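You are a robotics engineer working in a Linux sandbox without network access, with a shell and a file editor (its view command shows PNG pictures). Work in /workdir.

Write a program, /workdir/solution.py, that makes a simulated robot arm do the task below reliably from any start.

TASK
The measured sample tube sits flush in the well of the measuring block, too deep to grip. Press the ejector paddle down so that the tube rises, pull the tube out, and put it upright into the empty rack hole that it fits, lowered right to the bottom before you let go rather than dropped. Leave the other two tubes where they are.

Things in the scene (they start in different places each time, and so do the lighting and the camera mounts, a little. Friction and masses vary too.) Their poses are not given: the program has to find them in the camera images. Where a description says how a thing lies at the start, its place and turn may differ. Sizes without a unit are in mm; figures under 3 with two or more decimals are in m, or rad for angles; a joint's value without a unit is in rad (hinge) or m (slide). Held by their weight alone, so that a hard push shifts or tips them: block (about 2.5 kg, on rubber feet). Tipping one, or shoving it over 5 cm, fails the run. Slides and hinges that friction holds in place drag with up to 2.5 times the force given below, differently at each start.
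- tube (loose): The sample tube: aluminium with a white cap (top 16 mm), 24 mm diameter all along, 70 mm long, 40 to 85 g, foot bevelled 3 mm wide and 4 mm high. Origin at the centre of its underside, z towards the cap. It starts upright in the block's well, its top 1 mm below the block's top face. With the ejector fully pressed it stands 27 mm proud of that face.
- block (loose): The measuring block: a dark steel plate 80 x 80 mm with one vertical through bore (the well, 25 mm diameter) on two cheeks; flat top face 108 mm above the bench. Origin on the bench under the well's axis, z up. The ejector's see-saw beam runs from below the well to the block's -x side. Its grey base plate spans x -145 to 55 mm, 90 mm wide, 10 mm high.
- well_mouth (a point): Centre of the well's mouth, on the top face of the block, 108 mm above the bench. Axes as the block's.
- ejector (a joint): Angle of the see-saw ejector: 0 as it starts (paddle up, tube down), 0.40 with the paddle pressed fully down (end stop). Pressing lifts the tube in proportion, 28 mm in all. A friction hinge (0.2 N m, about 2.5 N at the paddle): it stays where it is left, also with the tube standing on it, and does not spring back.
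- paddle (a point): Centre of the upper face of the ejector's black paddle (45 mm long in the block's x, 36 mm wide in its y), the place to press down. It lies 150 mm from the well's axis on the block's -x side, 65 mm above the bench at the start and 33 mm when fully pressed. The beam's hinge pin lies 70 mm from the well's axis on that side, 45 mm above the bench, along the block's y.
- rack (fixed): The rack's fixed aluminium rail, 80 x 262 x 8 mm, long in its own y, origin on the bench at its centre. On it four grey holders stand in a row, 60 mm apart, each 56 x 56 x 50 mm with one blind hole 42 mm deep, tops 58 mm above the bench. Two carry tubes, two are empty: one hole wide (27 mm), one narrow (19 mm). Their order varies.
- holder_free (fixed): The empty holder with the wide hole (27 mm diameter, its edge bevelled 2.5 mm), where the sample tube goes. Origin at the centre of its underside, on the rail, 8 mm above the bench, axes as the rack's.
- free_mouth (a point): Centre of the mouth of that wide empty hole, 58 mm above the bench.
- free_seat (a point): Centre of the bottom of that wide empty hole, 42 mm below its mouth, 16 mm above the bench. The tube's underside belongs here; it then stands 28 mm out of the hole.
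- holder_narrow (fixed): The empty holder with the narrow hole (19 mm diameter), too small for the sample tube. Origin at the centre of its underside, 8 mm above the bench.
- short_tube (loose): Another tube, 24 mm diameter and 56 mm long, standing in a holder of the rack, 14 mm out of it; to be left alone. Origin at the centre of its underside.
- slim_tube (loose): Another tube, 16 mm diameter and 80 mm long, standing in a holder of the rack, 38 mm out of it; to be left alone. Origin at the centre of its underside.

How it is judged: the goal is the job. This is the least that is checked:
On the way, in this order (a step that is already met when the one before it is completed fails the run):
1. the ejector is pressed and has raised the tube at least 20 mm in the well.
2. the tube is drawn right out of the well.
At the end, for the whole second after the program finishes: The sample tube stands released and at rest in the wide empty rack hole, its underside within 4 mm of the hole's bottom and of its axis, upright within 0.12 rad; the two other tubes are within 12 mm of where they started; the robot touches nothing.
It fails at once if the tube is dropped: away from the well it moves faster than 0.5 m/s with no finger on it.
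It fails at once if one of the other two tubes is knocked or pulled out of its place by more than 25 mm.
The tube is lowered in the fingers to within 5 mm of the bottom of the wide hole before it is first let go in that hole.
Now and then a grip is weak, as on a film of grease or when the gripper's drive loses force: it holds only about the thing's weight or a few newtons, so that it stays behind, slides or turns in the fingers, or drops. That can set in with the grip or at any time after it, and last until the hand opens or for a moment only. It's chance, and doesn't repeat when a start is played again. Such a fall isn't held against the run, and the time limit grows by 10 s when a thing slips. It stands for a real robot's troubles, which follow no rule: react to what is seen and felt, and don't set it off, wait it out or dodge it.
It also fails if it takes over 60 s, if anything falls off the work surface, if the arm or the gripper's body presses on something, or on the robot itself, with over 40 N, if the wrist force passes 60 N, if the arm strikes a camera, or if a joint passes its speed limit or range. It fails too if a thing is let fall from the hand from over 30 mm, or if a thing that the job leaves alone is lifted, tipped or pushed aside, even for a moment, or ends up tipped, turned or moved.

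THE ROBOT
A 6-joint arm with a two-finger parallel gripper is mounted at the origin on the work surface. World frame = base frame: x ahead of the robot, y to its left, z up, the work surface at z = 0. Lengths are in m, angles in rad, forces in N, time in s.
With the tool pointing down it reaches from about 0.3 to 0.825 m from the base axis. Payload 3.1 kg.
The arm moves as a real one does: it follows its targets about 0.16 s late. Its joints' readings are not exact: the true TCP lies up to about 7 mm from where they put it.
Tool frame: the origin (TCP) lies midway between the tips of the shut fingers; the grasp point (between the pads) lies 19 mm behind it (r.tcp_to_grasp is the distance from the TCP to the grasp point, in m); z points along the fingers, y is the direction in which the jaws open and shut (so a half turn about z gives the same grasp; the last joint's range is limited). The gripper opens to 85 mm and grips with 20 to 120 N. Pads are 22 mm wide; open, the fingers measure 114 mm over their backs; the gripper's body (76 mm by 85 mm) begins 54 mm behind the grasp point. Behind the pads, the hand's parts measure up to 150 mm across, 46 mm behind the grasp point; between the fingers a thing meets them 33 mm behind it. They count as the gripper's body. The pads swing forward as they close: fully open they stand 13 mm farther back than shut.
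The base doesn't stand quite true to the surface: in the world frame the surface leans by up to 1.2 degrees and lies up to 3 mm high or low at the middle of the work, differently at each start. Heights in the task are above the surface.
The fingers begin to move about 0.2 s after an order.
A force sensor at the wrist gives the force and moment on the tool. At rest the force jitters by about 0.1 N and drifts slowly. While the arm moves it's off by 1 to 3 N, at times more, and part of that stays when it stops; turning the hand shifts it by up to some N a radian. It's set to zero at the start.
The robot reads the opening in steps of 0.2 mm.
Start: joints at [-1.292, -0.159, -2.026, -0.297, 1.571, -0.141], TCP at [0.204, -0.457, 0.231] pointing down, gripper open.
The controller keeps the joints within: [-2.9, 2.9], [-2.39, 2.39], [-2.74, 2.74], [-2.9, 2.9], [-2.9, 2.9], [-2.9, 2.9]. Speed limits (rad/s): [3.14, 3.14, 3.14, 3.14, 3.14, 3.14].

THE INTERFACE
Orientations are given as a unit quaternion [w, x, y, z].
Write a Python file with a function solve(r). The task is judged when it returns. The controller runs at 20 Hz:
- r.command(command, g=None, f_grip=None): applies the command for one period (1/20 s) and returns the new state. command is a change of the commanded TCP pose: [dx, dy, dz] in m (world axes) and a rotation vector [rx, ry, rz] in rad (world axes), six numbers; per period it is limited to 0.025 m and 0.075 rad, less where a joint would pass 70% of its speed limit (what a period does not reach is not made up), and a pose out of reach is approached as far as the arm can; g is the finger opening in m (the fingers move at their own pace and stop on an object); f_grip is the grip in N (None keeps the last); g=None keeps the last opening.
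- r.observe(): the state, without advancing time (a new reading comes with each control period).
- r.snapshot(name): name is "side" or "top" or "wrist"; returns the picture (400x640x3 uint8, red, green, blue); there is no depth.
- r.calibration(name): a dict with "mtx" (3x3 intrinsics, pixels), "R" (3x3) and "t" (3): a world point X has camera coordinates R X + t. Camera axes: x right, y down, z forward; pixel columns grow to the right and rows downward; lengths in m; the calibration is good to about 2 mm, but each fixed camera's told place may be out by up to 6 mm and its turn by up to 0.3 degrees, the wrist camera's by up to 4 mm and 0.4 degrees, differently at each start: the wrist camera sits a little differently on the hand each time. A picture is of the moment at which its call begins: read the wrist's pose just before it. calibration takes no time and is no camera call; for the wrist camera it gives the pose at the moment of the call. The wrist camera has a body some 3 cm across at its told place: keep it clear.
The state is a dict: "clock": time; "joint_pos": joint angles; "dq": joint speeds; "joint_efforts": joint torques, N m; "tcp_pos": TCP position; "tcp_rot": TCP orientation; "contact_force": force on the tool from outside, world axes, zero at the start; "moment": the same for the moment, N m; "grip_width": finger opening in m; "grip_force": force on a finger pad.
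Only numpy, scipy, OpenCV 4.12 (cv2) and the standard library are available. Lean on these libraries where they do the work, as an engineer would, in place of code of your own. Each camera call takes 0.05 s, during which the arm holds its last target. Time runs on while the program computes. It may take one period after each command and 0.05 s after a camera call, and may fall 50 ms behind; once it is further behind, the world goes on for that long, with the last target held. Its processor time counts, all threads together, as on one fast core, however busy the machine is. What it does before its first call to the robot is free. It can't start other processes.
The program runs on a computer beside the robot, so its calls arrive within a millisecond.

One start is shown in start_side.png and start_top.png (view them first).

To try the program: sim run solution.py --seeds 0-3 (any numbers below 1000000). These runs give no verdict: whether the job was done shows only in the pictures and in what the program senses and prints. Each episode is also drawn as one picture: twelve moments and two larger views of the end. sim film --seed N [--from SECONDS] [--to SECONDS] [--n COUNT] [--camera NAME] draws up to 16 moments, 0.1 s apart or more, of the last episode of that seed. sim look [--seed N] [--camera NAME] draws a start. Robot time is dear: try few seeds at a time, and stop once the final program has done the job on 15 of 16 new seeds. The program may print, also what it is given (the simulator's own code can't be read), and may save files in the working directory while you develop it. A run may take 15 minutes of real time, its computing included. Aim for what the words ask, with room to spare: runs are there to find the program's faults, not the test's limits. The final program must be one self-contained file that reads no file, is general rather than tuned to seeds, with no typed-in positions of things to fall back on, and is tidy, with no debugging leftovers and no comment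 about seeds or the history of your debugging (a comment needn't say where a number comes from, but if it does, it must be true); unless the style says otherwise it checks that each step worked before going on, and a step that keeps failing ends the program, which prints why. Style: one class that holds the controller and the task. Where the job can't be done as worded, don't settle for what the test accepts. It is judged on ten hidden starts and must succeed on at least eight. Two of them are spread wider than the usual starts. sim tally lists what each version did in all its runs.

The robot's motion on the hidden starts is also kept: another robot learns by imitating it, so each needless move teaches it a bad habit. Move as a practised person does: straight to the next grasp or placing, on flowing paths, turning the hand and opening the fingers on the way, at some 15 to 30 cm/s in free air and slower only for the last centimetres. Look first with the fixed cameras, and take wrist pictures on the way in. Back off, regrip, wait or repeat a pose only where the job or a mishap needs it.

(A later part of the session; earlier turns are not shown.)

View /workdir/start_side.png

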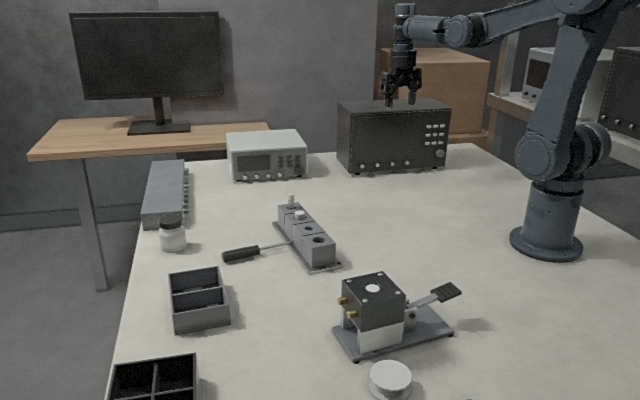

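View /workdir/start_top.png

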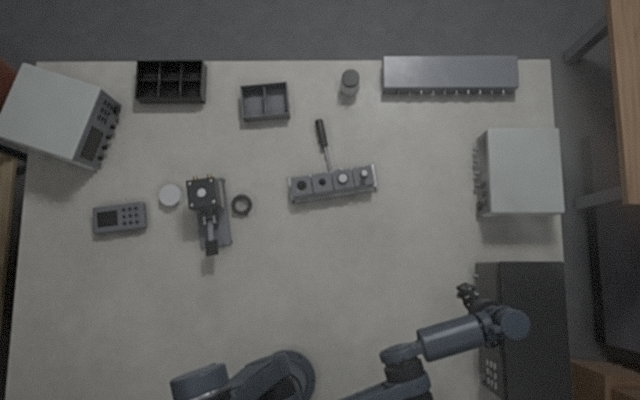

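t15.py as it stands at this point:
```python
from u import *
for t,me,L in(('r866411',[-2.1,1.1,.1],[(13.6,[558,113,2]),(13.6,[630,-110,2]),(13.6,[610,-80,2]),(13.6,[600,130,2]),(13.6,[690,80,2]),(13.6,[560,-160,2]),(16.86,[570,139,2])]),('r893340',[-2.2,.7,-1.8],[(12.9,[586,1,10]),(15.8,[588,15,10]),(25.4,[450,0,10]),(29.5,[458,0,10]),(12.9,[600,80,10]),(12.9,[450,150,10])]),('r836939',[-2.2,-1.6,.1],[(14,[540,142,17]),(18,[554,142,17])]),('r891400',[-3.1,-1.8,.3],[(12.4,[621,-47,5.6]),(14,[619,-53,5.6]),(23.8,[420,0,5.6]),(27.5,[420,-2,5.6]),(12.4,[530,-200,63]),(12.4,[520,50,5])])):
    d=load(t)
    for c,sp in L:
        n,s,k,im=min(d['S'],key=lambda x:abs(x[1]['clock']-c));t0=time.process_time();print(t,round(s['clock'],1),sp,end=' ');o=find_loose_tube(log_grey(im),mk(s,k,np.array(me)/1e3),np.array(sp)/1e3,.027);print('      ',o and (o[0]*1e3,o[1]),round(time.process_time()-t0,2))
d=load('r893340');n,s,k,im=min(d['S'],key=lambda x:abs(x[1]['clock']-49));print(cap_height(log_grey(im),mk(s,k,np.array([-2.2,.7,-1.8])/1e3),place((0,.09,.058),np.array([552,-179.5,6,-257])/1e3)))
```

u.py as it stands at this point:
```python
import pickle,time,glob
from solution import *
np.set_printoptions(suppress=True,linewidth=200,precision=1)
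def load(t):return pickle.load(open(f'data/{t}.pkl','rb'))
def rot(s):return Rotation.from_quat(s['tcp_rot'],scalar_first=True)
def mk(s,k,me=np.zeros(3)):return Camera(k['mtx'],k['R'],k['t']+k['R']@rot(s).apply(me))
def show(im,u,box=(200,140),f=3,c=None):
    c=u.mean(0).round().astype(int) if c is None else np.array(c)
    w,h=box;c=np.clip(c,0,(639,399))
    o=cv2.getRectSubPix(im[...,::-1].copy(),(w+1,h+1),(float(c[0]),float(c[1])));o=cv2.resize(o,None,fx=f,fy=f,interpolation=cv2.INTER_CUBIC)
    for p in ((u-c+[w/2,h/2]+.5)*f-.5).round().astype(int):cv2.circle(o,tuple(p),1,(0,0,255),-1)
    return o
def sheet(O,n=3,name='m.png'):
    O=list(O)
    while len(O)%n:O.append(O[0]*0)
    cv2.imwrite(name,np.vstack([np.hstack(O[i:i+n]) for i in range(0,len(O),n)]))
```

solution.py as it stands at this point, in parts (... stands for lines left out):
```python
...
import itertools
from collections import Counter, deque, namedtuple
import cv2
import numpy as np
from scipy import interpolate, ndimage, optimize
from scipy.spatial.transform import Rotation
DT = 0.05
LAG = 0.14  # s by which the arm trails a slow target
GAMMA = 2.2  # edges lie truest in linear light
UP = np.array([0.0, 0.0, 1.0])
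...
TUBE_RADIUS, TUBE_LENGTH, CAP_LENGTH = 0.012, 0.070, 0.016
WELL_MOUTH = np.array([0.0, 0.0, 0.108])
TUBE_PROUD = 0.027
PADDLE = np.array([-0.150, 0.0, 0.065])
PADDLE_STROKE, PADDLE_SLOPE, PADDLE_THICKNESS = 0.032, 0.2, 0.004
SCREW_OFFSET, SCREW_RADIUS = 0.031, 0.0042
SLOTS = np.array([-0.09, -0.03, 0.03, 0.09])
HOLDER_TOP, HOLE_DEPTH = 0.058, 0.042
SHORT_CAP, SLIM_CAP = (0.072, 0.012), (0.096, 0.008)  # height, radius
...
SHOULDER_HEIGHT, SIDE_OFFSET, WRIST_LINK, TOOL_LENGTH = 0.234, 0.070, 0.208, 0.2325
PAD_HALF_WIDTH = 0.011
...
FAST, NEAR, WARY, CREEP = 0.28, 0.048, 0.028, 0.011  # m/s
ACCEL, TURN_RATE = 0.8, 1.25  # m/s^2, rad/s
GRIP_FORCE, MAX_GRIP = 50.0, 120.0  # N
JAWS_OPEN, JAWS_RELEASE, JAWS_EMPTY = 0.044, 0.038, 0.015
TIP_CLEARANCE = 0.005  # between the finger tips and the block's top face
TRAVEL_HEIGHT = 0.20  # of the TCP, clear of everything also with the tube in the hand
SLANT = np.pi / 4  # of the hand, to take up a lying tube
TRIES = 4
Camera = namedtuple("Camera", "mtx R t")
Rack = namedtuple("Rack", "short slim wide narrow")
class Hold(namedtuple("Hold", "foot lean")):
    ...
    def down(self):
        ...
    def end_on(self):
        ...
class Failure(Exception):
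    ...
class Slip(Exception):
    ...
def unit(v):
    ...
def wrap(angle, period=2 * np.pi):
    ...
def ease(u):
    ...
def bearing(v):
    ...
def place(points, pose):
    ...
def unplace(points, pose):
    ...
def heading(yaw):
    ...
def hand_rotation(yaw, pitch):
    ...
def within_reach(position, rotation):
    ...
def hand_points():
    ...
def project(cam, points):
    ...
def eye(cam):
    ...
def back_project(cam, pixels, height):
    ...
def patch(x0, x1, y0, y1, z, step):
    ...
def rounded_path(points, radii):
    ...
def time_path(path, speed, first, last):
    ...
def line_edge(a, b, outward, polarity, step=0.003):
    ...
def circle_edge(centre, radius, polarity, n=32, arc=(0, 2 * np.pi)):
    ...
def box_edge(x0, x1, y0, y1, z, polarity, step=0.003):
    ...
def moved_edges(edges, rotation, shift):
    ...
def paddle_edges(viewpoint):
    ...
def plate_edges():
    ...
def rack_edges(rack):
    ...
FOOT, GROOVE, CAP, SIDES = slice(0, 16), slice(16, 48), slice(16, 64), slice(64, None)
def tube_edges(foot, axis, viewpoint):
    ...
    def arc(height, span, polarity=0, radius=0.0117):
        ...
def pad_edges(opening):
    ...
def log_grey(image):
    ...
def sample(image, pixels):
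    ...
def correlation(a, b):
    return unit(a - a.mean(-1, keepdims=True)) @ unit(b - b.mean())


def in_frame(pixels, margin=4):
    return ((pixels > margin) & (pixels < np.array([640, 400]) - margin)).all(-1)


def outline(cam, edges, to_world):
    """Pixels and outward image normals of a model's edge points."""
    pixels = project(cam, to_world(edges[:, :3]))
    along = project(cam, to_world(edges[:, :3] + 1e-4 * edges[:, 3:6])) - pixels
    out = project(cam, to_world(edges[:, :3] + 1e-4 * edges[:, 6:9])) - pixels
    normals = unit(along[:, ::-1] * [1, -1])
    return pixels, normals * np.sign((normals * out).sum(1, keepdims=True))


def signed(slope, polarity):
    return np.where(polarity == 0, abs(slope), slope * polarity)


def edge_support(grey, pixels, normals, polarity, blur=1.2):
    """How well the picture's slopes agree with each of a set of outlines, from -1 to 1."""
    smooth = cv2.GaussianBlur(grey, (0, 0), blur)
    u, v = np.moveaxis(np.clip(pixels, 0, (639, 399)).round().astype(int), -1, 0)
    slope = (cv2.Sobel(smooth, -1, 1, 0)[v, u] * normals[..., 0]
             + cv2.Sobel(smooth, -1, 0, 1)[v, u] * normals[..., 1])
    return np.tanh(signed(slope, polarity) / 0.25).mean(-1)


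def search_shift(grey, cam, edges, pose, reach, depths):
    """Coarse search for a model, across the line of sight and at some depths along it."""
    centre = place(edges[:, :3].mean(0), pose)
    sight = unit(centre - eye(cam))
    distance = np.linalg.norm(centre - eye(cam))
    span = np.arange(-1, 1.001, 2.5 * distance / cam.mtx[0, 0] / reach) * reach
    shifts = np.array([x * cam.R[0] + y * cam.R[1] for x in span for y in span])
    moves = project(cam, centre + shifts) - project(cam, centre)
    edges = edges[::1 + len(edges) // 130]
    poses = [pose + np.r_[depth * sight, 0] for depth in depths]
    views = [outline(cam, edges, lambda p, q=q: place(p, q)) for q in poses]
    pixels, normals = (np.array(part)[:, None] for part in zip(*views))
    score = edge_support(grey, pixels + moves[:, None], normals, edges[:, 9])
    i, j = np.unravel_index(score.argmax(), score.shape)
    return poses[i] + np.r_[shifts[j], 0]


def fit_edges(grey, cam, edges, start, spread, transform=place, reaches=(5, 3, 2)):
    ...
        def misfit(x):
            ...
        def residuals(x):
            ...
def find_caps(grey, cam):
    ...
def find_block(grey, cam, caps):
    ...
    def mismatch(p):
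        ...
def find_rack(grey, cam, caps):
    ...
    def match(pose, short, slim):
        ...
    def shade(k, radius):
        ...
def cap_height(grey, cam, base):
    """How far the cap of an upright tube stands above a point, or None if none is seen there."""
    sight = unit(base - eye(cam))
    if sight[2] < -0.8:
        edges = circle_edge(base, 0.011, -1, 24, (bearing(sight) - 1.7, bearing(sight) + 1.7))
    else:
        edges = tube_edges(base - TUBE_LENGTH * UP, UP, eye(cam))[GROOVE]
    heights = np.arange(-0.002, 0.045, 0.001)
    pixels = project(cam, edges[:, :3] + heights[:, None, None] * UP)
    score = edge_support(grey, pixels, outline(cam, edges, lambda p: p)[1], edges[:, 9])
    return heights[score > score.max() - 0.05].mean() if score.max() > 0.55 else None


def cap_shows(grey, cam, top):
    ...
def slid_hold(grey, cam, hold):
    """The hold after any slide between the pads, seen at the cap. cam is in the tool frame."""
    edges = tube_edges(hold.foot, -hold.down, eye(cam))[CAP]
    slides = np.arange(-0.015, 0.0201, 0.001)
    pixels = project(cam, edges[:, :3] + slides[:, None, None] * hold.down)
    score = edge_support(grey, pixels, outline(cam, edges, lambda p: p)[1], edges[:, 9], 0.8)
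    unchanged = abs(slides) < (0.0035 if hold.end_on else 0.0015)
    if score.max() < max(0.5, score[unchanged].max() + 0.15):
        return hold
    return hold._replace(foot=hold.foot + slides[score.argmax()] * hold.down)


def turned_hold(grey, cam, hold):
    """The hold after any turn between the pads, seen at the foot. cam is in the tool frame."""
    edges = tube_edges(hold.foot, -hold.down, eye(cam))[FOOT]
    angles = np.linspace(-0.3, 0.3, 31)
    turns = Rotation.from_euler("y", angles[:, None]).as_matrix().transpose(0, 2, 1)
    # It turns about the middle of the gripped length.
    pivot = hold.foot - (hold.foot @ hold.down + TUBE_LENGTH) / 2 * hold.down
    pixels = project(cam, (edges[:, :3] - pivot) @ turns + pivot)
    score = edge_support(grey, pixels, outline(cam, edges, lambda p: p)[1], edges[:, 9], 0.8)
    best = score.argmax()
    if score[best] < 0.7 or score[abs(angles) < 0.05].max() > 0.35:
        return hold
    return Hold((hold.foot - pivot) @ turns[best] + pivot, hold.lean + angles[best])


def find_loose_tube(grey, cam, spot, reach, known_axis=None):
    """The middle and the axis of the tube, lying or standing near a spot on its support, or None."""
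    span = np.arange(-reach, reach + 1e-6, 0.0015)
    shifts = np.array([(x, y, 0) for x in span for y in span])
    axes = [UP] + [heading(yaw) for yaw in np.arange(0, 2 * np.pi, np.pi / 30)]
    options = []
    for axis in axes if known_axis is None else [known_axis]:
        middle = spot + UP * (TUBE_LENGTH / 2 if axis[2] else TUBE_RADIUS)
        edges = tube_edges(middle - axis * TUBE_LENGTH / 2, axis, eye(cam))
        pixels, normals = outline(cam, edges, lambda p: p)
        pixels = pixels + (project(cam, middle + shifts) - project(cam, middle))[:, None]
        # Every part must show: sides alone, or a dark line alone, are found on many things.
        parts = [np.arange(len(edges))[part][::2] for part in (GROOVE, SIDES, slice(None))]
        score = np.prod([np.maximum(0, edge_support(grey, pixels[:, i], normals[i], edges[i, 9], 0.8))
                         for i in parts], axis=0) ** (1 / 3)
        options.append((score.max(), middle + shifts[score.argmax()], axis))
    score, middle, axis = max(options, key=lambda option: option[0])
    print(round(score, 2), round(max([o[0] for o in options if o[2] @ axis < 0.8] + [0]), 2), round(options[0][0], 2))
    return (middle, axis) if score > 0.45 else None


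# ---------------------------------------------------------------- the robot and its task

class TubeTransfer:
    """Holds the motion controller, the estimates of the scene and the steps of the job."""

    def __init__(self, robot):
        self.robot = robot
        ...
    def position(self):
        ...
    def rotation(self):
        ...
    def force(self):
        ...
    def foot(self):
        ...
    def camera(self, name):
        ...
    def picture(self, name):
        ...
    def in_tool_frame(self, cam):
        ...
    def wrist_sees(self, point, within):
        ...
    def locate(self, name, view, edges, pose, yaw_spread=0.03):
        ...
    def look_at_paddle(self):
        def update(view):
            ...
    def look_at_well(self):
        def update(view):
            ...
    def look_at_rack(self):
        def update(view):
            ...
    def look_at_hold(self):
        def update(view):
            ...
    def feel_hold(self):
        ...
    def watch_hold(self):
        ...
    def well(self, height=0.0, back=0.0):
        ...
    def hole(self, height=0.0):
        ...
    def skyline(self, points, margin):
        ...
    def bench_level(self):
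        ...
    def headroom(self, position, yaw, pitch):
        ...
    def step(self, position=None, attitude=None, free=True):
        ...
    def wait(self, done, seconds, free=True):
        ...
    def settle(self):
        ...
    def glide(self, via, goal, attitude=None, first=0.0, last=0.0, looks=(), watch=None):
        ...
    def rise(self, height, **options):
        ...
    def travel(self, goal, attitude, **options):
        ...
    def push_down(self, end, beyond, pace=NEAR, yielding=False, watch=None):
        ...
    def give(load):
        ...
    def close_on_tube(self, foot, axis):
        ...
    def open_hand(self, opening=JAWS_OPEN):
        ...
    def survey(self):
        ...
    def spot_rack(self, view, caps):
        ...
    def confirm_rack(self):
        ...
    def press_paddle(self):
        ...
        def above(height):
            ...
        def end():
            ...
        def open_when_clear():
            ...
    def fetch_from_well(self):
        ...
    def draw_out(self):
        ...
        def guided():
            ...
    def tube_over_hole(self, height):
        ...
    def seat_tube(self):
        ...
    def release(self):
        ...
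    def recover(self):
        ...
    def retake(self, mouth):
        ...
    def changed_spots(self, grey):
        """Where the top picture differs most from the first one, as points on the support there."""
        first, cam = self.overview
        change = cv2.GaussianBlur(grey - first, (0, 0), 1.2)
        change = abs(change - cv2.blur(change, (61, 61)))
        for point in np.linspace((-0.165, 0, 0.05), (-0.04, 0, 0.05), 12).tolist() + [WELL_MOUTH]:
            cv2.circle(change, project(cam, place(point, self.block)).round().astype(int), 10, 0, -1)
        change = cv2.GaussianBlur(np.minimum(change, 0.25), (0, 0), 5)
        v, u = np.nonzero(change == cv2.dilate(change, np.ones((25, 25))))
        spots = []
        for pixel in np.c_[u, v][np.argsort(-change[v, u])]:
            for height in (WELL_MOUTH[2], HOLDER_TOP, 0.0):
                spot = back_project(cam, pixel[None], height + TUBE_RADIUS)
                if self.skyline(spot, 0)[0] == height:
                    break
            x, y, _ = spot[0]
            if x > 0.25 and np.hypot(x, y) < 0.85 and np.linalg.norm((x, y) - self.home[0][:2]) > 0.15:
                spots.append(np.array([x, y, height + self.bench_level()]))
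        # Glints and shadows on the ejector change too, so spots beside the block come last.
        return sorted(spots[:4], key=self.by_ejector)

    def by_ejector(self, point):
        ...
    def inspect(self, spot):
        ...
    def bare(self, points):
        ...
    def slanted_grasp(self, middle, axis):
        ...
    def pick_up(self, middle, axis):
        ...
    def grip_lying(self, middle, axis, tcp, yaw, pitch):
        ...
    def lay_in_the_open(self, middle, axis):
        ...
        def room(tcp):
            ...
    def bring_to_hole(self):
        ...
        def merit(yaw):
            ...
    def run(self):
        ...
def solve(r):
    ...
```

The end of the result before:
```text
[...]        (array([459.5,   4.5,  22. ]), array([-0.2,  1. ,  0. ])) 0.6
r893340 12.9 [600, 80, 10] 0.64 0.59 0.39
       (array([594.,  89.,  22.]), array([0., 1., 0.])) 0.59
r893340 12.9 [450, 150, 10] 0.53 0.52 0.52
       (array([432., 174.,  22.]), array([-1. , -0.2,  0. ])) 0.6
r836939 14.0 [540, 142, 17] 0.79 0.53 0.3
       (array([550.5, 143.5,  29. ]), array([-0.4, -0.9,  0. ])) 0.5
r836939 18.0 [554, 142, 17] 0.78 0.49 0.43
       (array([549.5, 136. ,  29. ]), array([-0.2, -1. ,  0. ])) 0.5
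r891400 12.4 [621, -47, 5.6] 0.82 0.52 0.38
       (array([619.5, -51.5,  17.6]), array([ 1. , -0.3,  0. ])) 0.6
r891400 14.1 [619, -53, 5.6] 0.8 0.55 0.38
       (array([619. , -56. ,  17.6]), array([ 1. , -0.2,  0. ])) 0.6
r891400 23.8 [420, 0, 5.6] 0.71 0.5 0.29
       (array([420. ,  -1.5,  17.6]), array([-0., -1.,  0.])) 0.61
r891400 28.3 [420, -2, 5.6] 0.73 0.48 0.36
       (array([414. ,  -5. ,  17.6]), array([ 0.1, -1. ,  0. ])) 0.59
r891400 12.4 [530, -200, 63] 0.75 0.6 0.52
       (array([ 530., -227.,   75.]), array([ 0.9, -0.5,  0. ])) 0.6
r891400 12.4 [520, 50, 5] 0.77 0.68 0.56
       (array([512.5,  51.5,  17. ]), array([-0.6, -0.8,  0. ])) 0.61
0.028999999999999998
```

```bash
cd /workdir; python - <<'E'
s=open('solution.py').read()
def rep(a,b):
    global s
    assert s.count(a)>=1,a
    s=s.replace(a,b)
def between(a,b,new):
    global s
    i=s.index(a);j=s.index(b,i);s=s[:i]+new+s[j:]
between("def edge_support","def search_shift",'''def gradient(grey, blur=1.2):
    smooth = cv2.GaussianBlur(grey, (0, 0), blur)
    return cv2.Sobel(smooth, -1, 1, 0), cv2.Sobel(smooth, -1, 0, 1)


def edge_support(slopes, pixels, normals, polarity):
    """How well a picture's gradient agrees with each of a set of outlines, from -1 to 1."""
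    u, v = np.moveaxis(np.clip(pixels, 0, (639, 399)).round().astype(int), -1, 0)
    slope = slopes[0][v, u] * normals[..., 0] + slopes[1][v, u] * normals[..., 1]
    return np.tanh(signed(slope, polarity) / 0.25).mean(-1)


''')
rep("edge_support(grey, pixels, outline(cam, edges, lambda p: p)[1], edges[:, 9], 0.8)","edge_support(gradient(grey, 0.8), pixels, outline(cam, edges)[1], edges[:, 9])")
rep("edge_support(grey, pixels[:, i], normals[i], edges[i, 9], 0.8)","edge_support(slopes, pixels[:, i], normals[i], edges[i, 9])")
rep("edge_support(grey,","edge_support(gradient(grey),")
rep("outline(cam, edges, lambda p: p)","outline(cam, edges)");rep("def outline(cam, edges, to_world):","def outline(cam, edges, to_world=np.asarray):")
rep("    options = []\n    for axis in axes","    slopes, options = gradient(grey, 0.8), []\n    for axis in axes")
between("    score, middle, axis = max(options","# ---------------------------------------------------------------- the robot",'''    score, middle, axis = max(options, key=lambda option: option[0])
    length = project(cam, middle + np.linspace(-0.028, 0.032, 20)[:, None] * axis)
    light = axis[2] or np.percentile(sample(grey, length), 20) > np.median(grey[:240]) - 0.7
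    print(round(score,2), round(np.percentile(sample(grey, length), 20) - np.median(grey[:240]),2),end='')
    return (middle, axis) if light and score > 0.55 else None


''')
rep("        for pixel in np.c_[u, v][np.argsort(-change[v, u])]:\n","        for pixel in np.c_[u, v][np.argsort(-change[v, u])]:\n            print(round(change[pixel[1],pixel[0]],3),back_project(cam,pixel[None],.012)[0]*1e3) if len(spots)<4 else 0\n")
open('solution.py','w').write(s)
E
python t15.py; cat > t16.py <<'E'
from u import *
O=[]
for t in('r887857','r866411','r893340','r836939','r891400'):
    d=load(t);T=[x for x in d['S'] if x[0]=='top'];o=TubeTransfer.__new__(TubeTransfer);k=T[0][2];cam=Camera(k['mtx'],k['R'],k['t'])
    o.overview=(log_grey(T[0][3]),cam);c=find_caps(*o.overview);o.block=find_block(*o.overview,c)[0];o.rack_pose,o.rack,_=find_rack(*o.overview,c);o.sightings=Counter();o.home=(T[0][1]['tcp_pos'],0)
    print(t,np.array(o.changed_spots(log_grey(T[1][3])))*1e3)
    O.append(np.clip(128+300*(log_grey(T[1][3])-o.overview[0]),0,255).astype('u1'))
sheet(O)
E
python t16.py
```

View /workdir/m.png

```text
r866411 13.6 [558, 113, 2] 0.55 -0.62       None 0.53
r866411 13.6 [630, -110, 2] 0.56 -0.36       (array([613.5, -89. ,  14. ]), array([0.1, 1. , 0. ])) 0.52
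r866411 13.6 [610, -80, 2] 0.71 -0.32       (array([619. , -54.5,  14. ]), array([-0.2, -1. ,  0. ])) 0.53
r866411 13.6 [600, 130, 2] 0.65 -0.8       None 0.54
r866411 13.6 [690, 80, 2] 0.5 -0.91       None 0.54
r866411 13.6 [560, -160, 2] 0.5 -0.99       None 0.59
r866411 16.9 [570, 139, 2] 0.58 -0.33       (array([552. , 164.5,  14. ]), array([-1. , -0.2,  0. ])) 0.57
r893340 12.9 [586, 1, 10] 0.82 -0.1       (array([590.5,  14.5,  22. ]), array([0.1, 1. , 0. ])) 0.54
r893340 16.5 [588, 15, 10] 0.76 -0.12       (array([586.5,  15. ,  22. ]), array([0.1, 1. , 0. ])) 0.51
r893340 25.5 [450, 0, 10] 0.71 -0.43       (array([457.5,   0. ,  22. ]), array([0., 1., 0.])) 0.52
r893340 30.1 [458, 0, 10] 0.71 -0.4       (array([459.5,   4.5,  22. ]), array([-0.2,  1. ,  0. ])) 0.55
r893340 12.9 [600, 80, 10] 0.64 -0.81       None 0.55
r893340 12.9 [450, 150, 10] 0.53 -1.4       None 0.54
r836939 14.0 [540, 142, 17] 0.79 -0.43       (array([550.5, 143.5,  29. ]), array([-0.4, -0.9,  0. ])) 0.42
r836939 18.0 [554, 142, 17] 0.78 -0.32       (array([549.5, 136. ,  29. ]), array([-0.2, -1. ,  0. ])) 0.42
r891400 12.4 [621, -47, 5.6] 0.82 0.06       (array([619.5, -51.5,  17.6]), array([ 1. , -0.3,  0. ])) 0.56
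r891400 14.1 [619, -53, 5.6] 0.8 -0.07       (array([619. , -56. ,  17.6]), array([ 1. , -0.2,  0. ])) 0.61
r891400 23.8 [420, 0, 5.6] 0.71 -0.03       (array([420. ,  -1.5,  17.6]), array([-0., -1.,  0.])) 0.6
r891400 28.3 [420, -2, 5.6] 0.73 -0.2       (array([414. ,  -5. ,  17.6]), array([ 0.1, -1. ,  0. ])) 0.54
r891400 12.4 [530, -200, 63] 0.75 -1.09       None 0.58
r891400 12.4 [520, 50, 5] 0.77 -0.83       None 0.58
0.028999999999999998
0.17 [ 125.3 -587.6   12. ]
0.161 [ 231.2 -509.    12. ]
0.154 [ -16.4 -378.9   12. ]
0.151 [ -17.7 -279.5   12. ]
0.126 [556.4  23.6  12. ]
0.123 [-23.4 173.1  12. ]
0.119 [ 110.3 -682.1   12. ]
0.117 [  37.9 -271.3   12. ]
0.115 [  84.7 -366.1   12. ]
0.067 [-21.  -20.1  12. ]
0.061 [ 208.4 -891.9   12. ]
0.053 [ 7.1 60.9 12. ]
0.048 [   44.7 -1014.9    12. ]
0.047 [ 142.7 -890.7   12. ]
0.046 [-24.6 264.2  12. ]
0.044 [ 394.5 -512.8   12. ]
0.042 [ 356.5 -886.8   12. ]
0.038 [911.7 447.6  12. ]
0.037 [923.  306.1  12. ]
0.036 [849.4 398.4  12. ]
0.036 [ -10.5 -845.3   12. ]
0.034 [443.6 153.4  12. ]
0.033 [661.2 227.3  12. ]
r887857 [[ 556.4   23.6    0. ]
 [ 394.5 -512.8    0. ]
 [ 636.7  198.3  108. ]
 [ 443.6  153.4    0. ]]
0.19 [ -23.5 -389.2   12. ]
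0.189 [  29.8 -375.7   12. ]
0.188 [ 219.1 -512.3   12. ]
0.168 [ 162.  -579.2   12. ]
0.159 [558.5 113.   12. ]
0.157 [  11.1 -285.6   12. ]
0.133 [ 21.3 162.8  12. ]
0.121 [620.  -73.7  12. ]
0.117 [ 139.7 -688.1   12. ]
0.105 [889.9 395.6  12. ]
0.102 [885.  322.7  12. ]
0.083 [ 236.2 -602.4   12. ]
0.068 [ 144.2 -430.4   12. ]
0.068 [  44.3 -994.6   12. ]
0.065 [ 319.3 -879.2   12. ]
0.065 [ 575.5 -875.3   12. ]
0.063 [-12.3   0.2  12. ]
0.061 [255.  798.8  12. ]
0.059 [313.6 803.4  12. ]
0.059 [ 3.3 88.3 12. ]
0.058 [747.1 226.9  12. ]
r866411 [[620.  -73.7   0. ]
 [255.  798.8   0. ]
 [713.8 200.3 108. ]
 [558.5 113.    0. ]]
0.178 [ 122.6 -587.5   12. ]
0.161 [ 195.3 -508.1   12. ]
0.161 [ -16.4 -378.9   12. ]
0.16 [ -17.7 -282.3   12. ]
0.13 [586.3   1.   12. ]
0.13 [-23.4 173.1  12. ]
0.126 [  37.9 -271.3   12. ]
0.125 [ 107.5 -682.    12. ]
0.124 [  84.7 -366.1   12. ]
0.074 [-21.  -17.3  12. ]
0.061 [ 208.4 -891.9   12. ]
0.051 [ 7.1 58.1 12. ]
0.048 [   44.7 -1014.9    12. ]
0.047 [ 142.7 -890.7   12. ]
0.045 [-24.6 267.   12. ]
0.042 [ 356.5 -886.8   12. ]
0.039 [ 394.5 -510.    12. ]
0.038 [911.7 447.6  12. ]
0.037 [923.  306.1  12. ]
0.036 [849.4 398.4  12. ]
0.036 [ -10.5 -845.3   12. ]
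0.034 [443.6 153.4  12. ]
0.032 [661.2 227.3  12. ]
r893340 [[ 586.3    1.     0. ]
 [ 394.5 -510.     0. ]
 [ 636.7  198.3  108. ]
 [ 443.6  153.4    0. ]]
0.193 [ 240. -512.   12.]
0.191 [  55.5 -367.8   12. ]
0.183 [  -8.  -380.8   12. ]
0.167 [  16.4 -276.3   12. ]
0.162 [ 177.3 -567.5   12. ]
0.16 [540.3 142.4  12. ]
0.158 [403.8 308.2  12. ]
0.141 [  5.7 177.5  12. ]
0.141 [ 123.1 -362.7   12. ]
0.138 [ 122.8 -592.7   12. ]
0.135 [ 126.5 -544.3   12. ]
0.13 [-33.3 333.7  12. ]
0.101 [ 162.2 -672.4   12. ]
0.079 [-22.8  39.   12. ]
0.06 [ 137.2 -871.8   12. ]
0.053 [931.1 431.8  12. ]
0.051 [ 195.  -870.8   12. ]
0.049 [871.5 444.8  12. ]
0.046 [863.8 329.2  12. ]
0.045 [932.3 360.   12. ]
0.043 [  68.3 -963.8   12. ]
0.041 [680.9 395.7  12. ]
0.039 [   7.2 -809.7   12. ]
0.038 [ 399.1 -869.4   12. ]
0.036 [   0.8 -627.9   12. ]
0.034 [272.1 815.8  12. ]
0.034 [591.7 387.3  12. ]
r836939 [[540.3 142.4   0. ]
 [403.8 308.2   0. ]
 [648.6 351.9 108. ]
 [591.7 387.3   0. ]]
0.196 [ -22. -302.   12.]
0.193 [  43.2 -396.6   12. ]
0.182 [ 211.8 -517.    12. ]
0.181 [ 105.7 -572.1   12. ]
0.158 [621.4 -46.8  12. ]
0.102 [-29.  140.2  12. ]
0.081 [540.1  98.7  12. ]
0.073 [-31.4 292.2  12. ]
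0.067 [900.6 441.   12. ]
0.066 [723.1  92.6  12. ]
0.062 [915.4 379.6  12. ]
0.058 [ -23.3 -224.5   12. ]
0.056 [918.5 290.3  12. ]
0.055 [   40.2 -1013.7    12. ]
0.051 [1037.9  607.7   12. ]
0.049 [ 624.  -877.6   12. ]
0.049 [1038.2  768.9   12. ]
0.047 [  16.8 -573.    12. ]
0.046 [ 675.8 -877.1   12. ]
0.045 [  26.  -807.7   12. ]
0.045 [ 127.7 -881.3   12. ]
0.044 [ 566.6 -874.7   12. ]
0.042 [1041.9  670.9   12. ]
0.042 [ 292.4 -881.3   12. ]
0.042 [ 205.1 -876.8   12. ]
0.041 [1036.6 -315.9   12. ]
0.04 [654.5  54.2  12. ]
r891400 [[621.4 -46.8   0. ]
 [692.4  76.6 108. ]
 [654.5  54.2   0. ]
 [540.1  98.7   0. ]]
```

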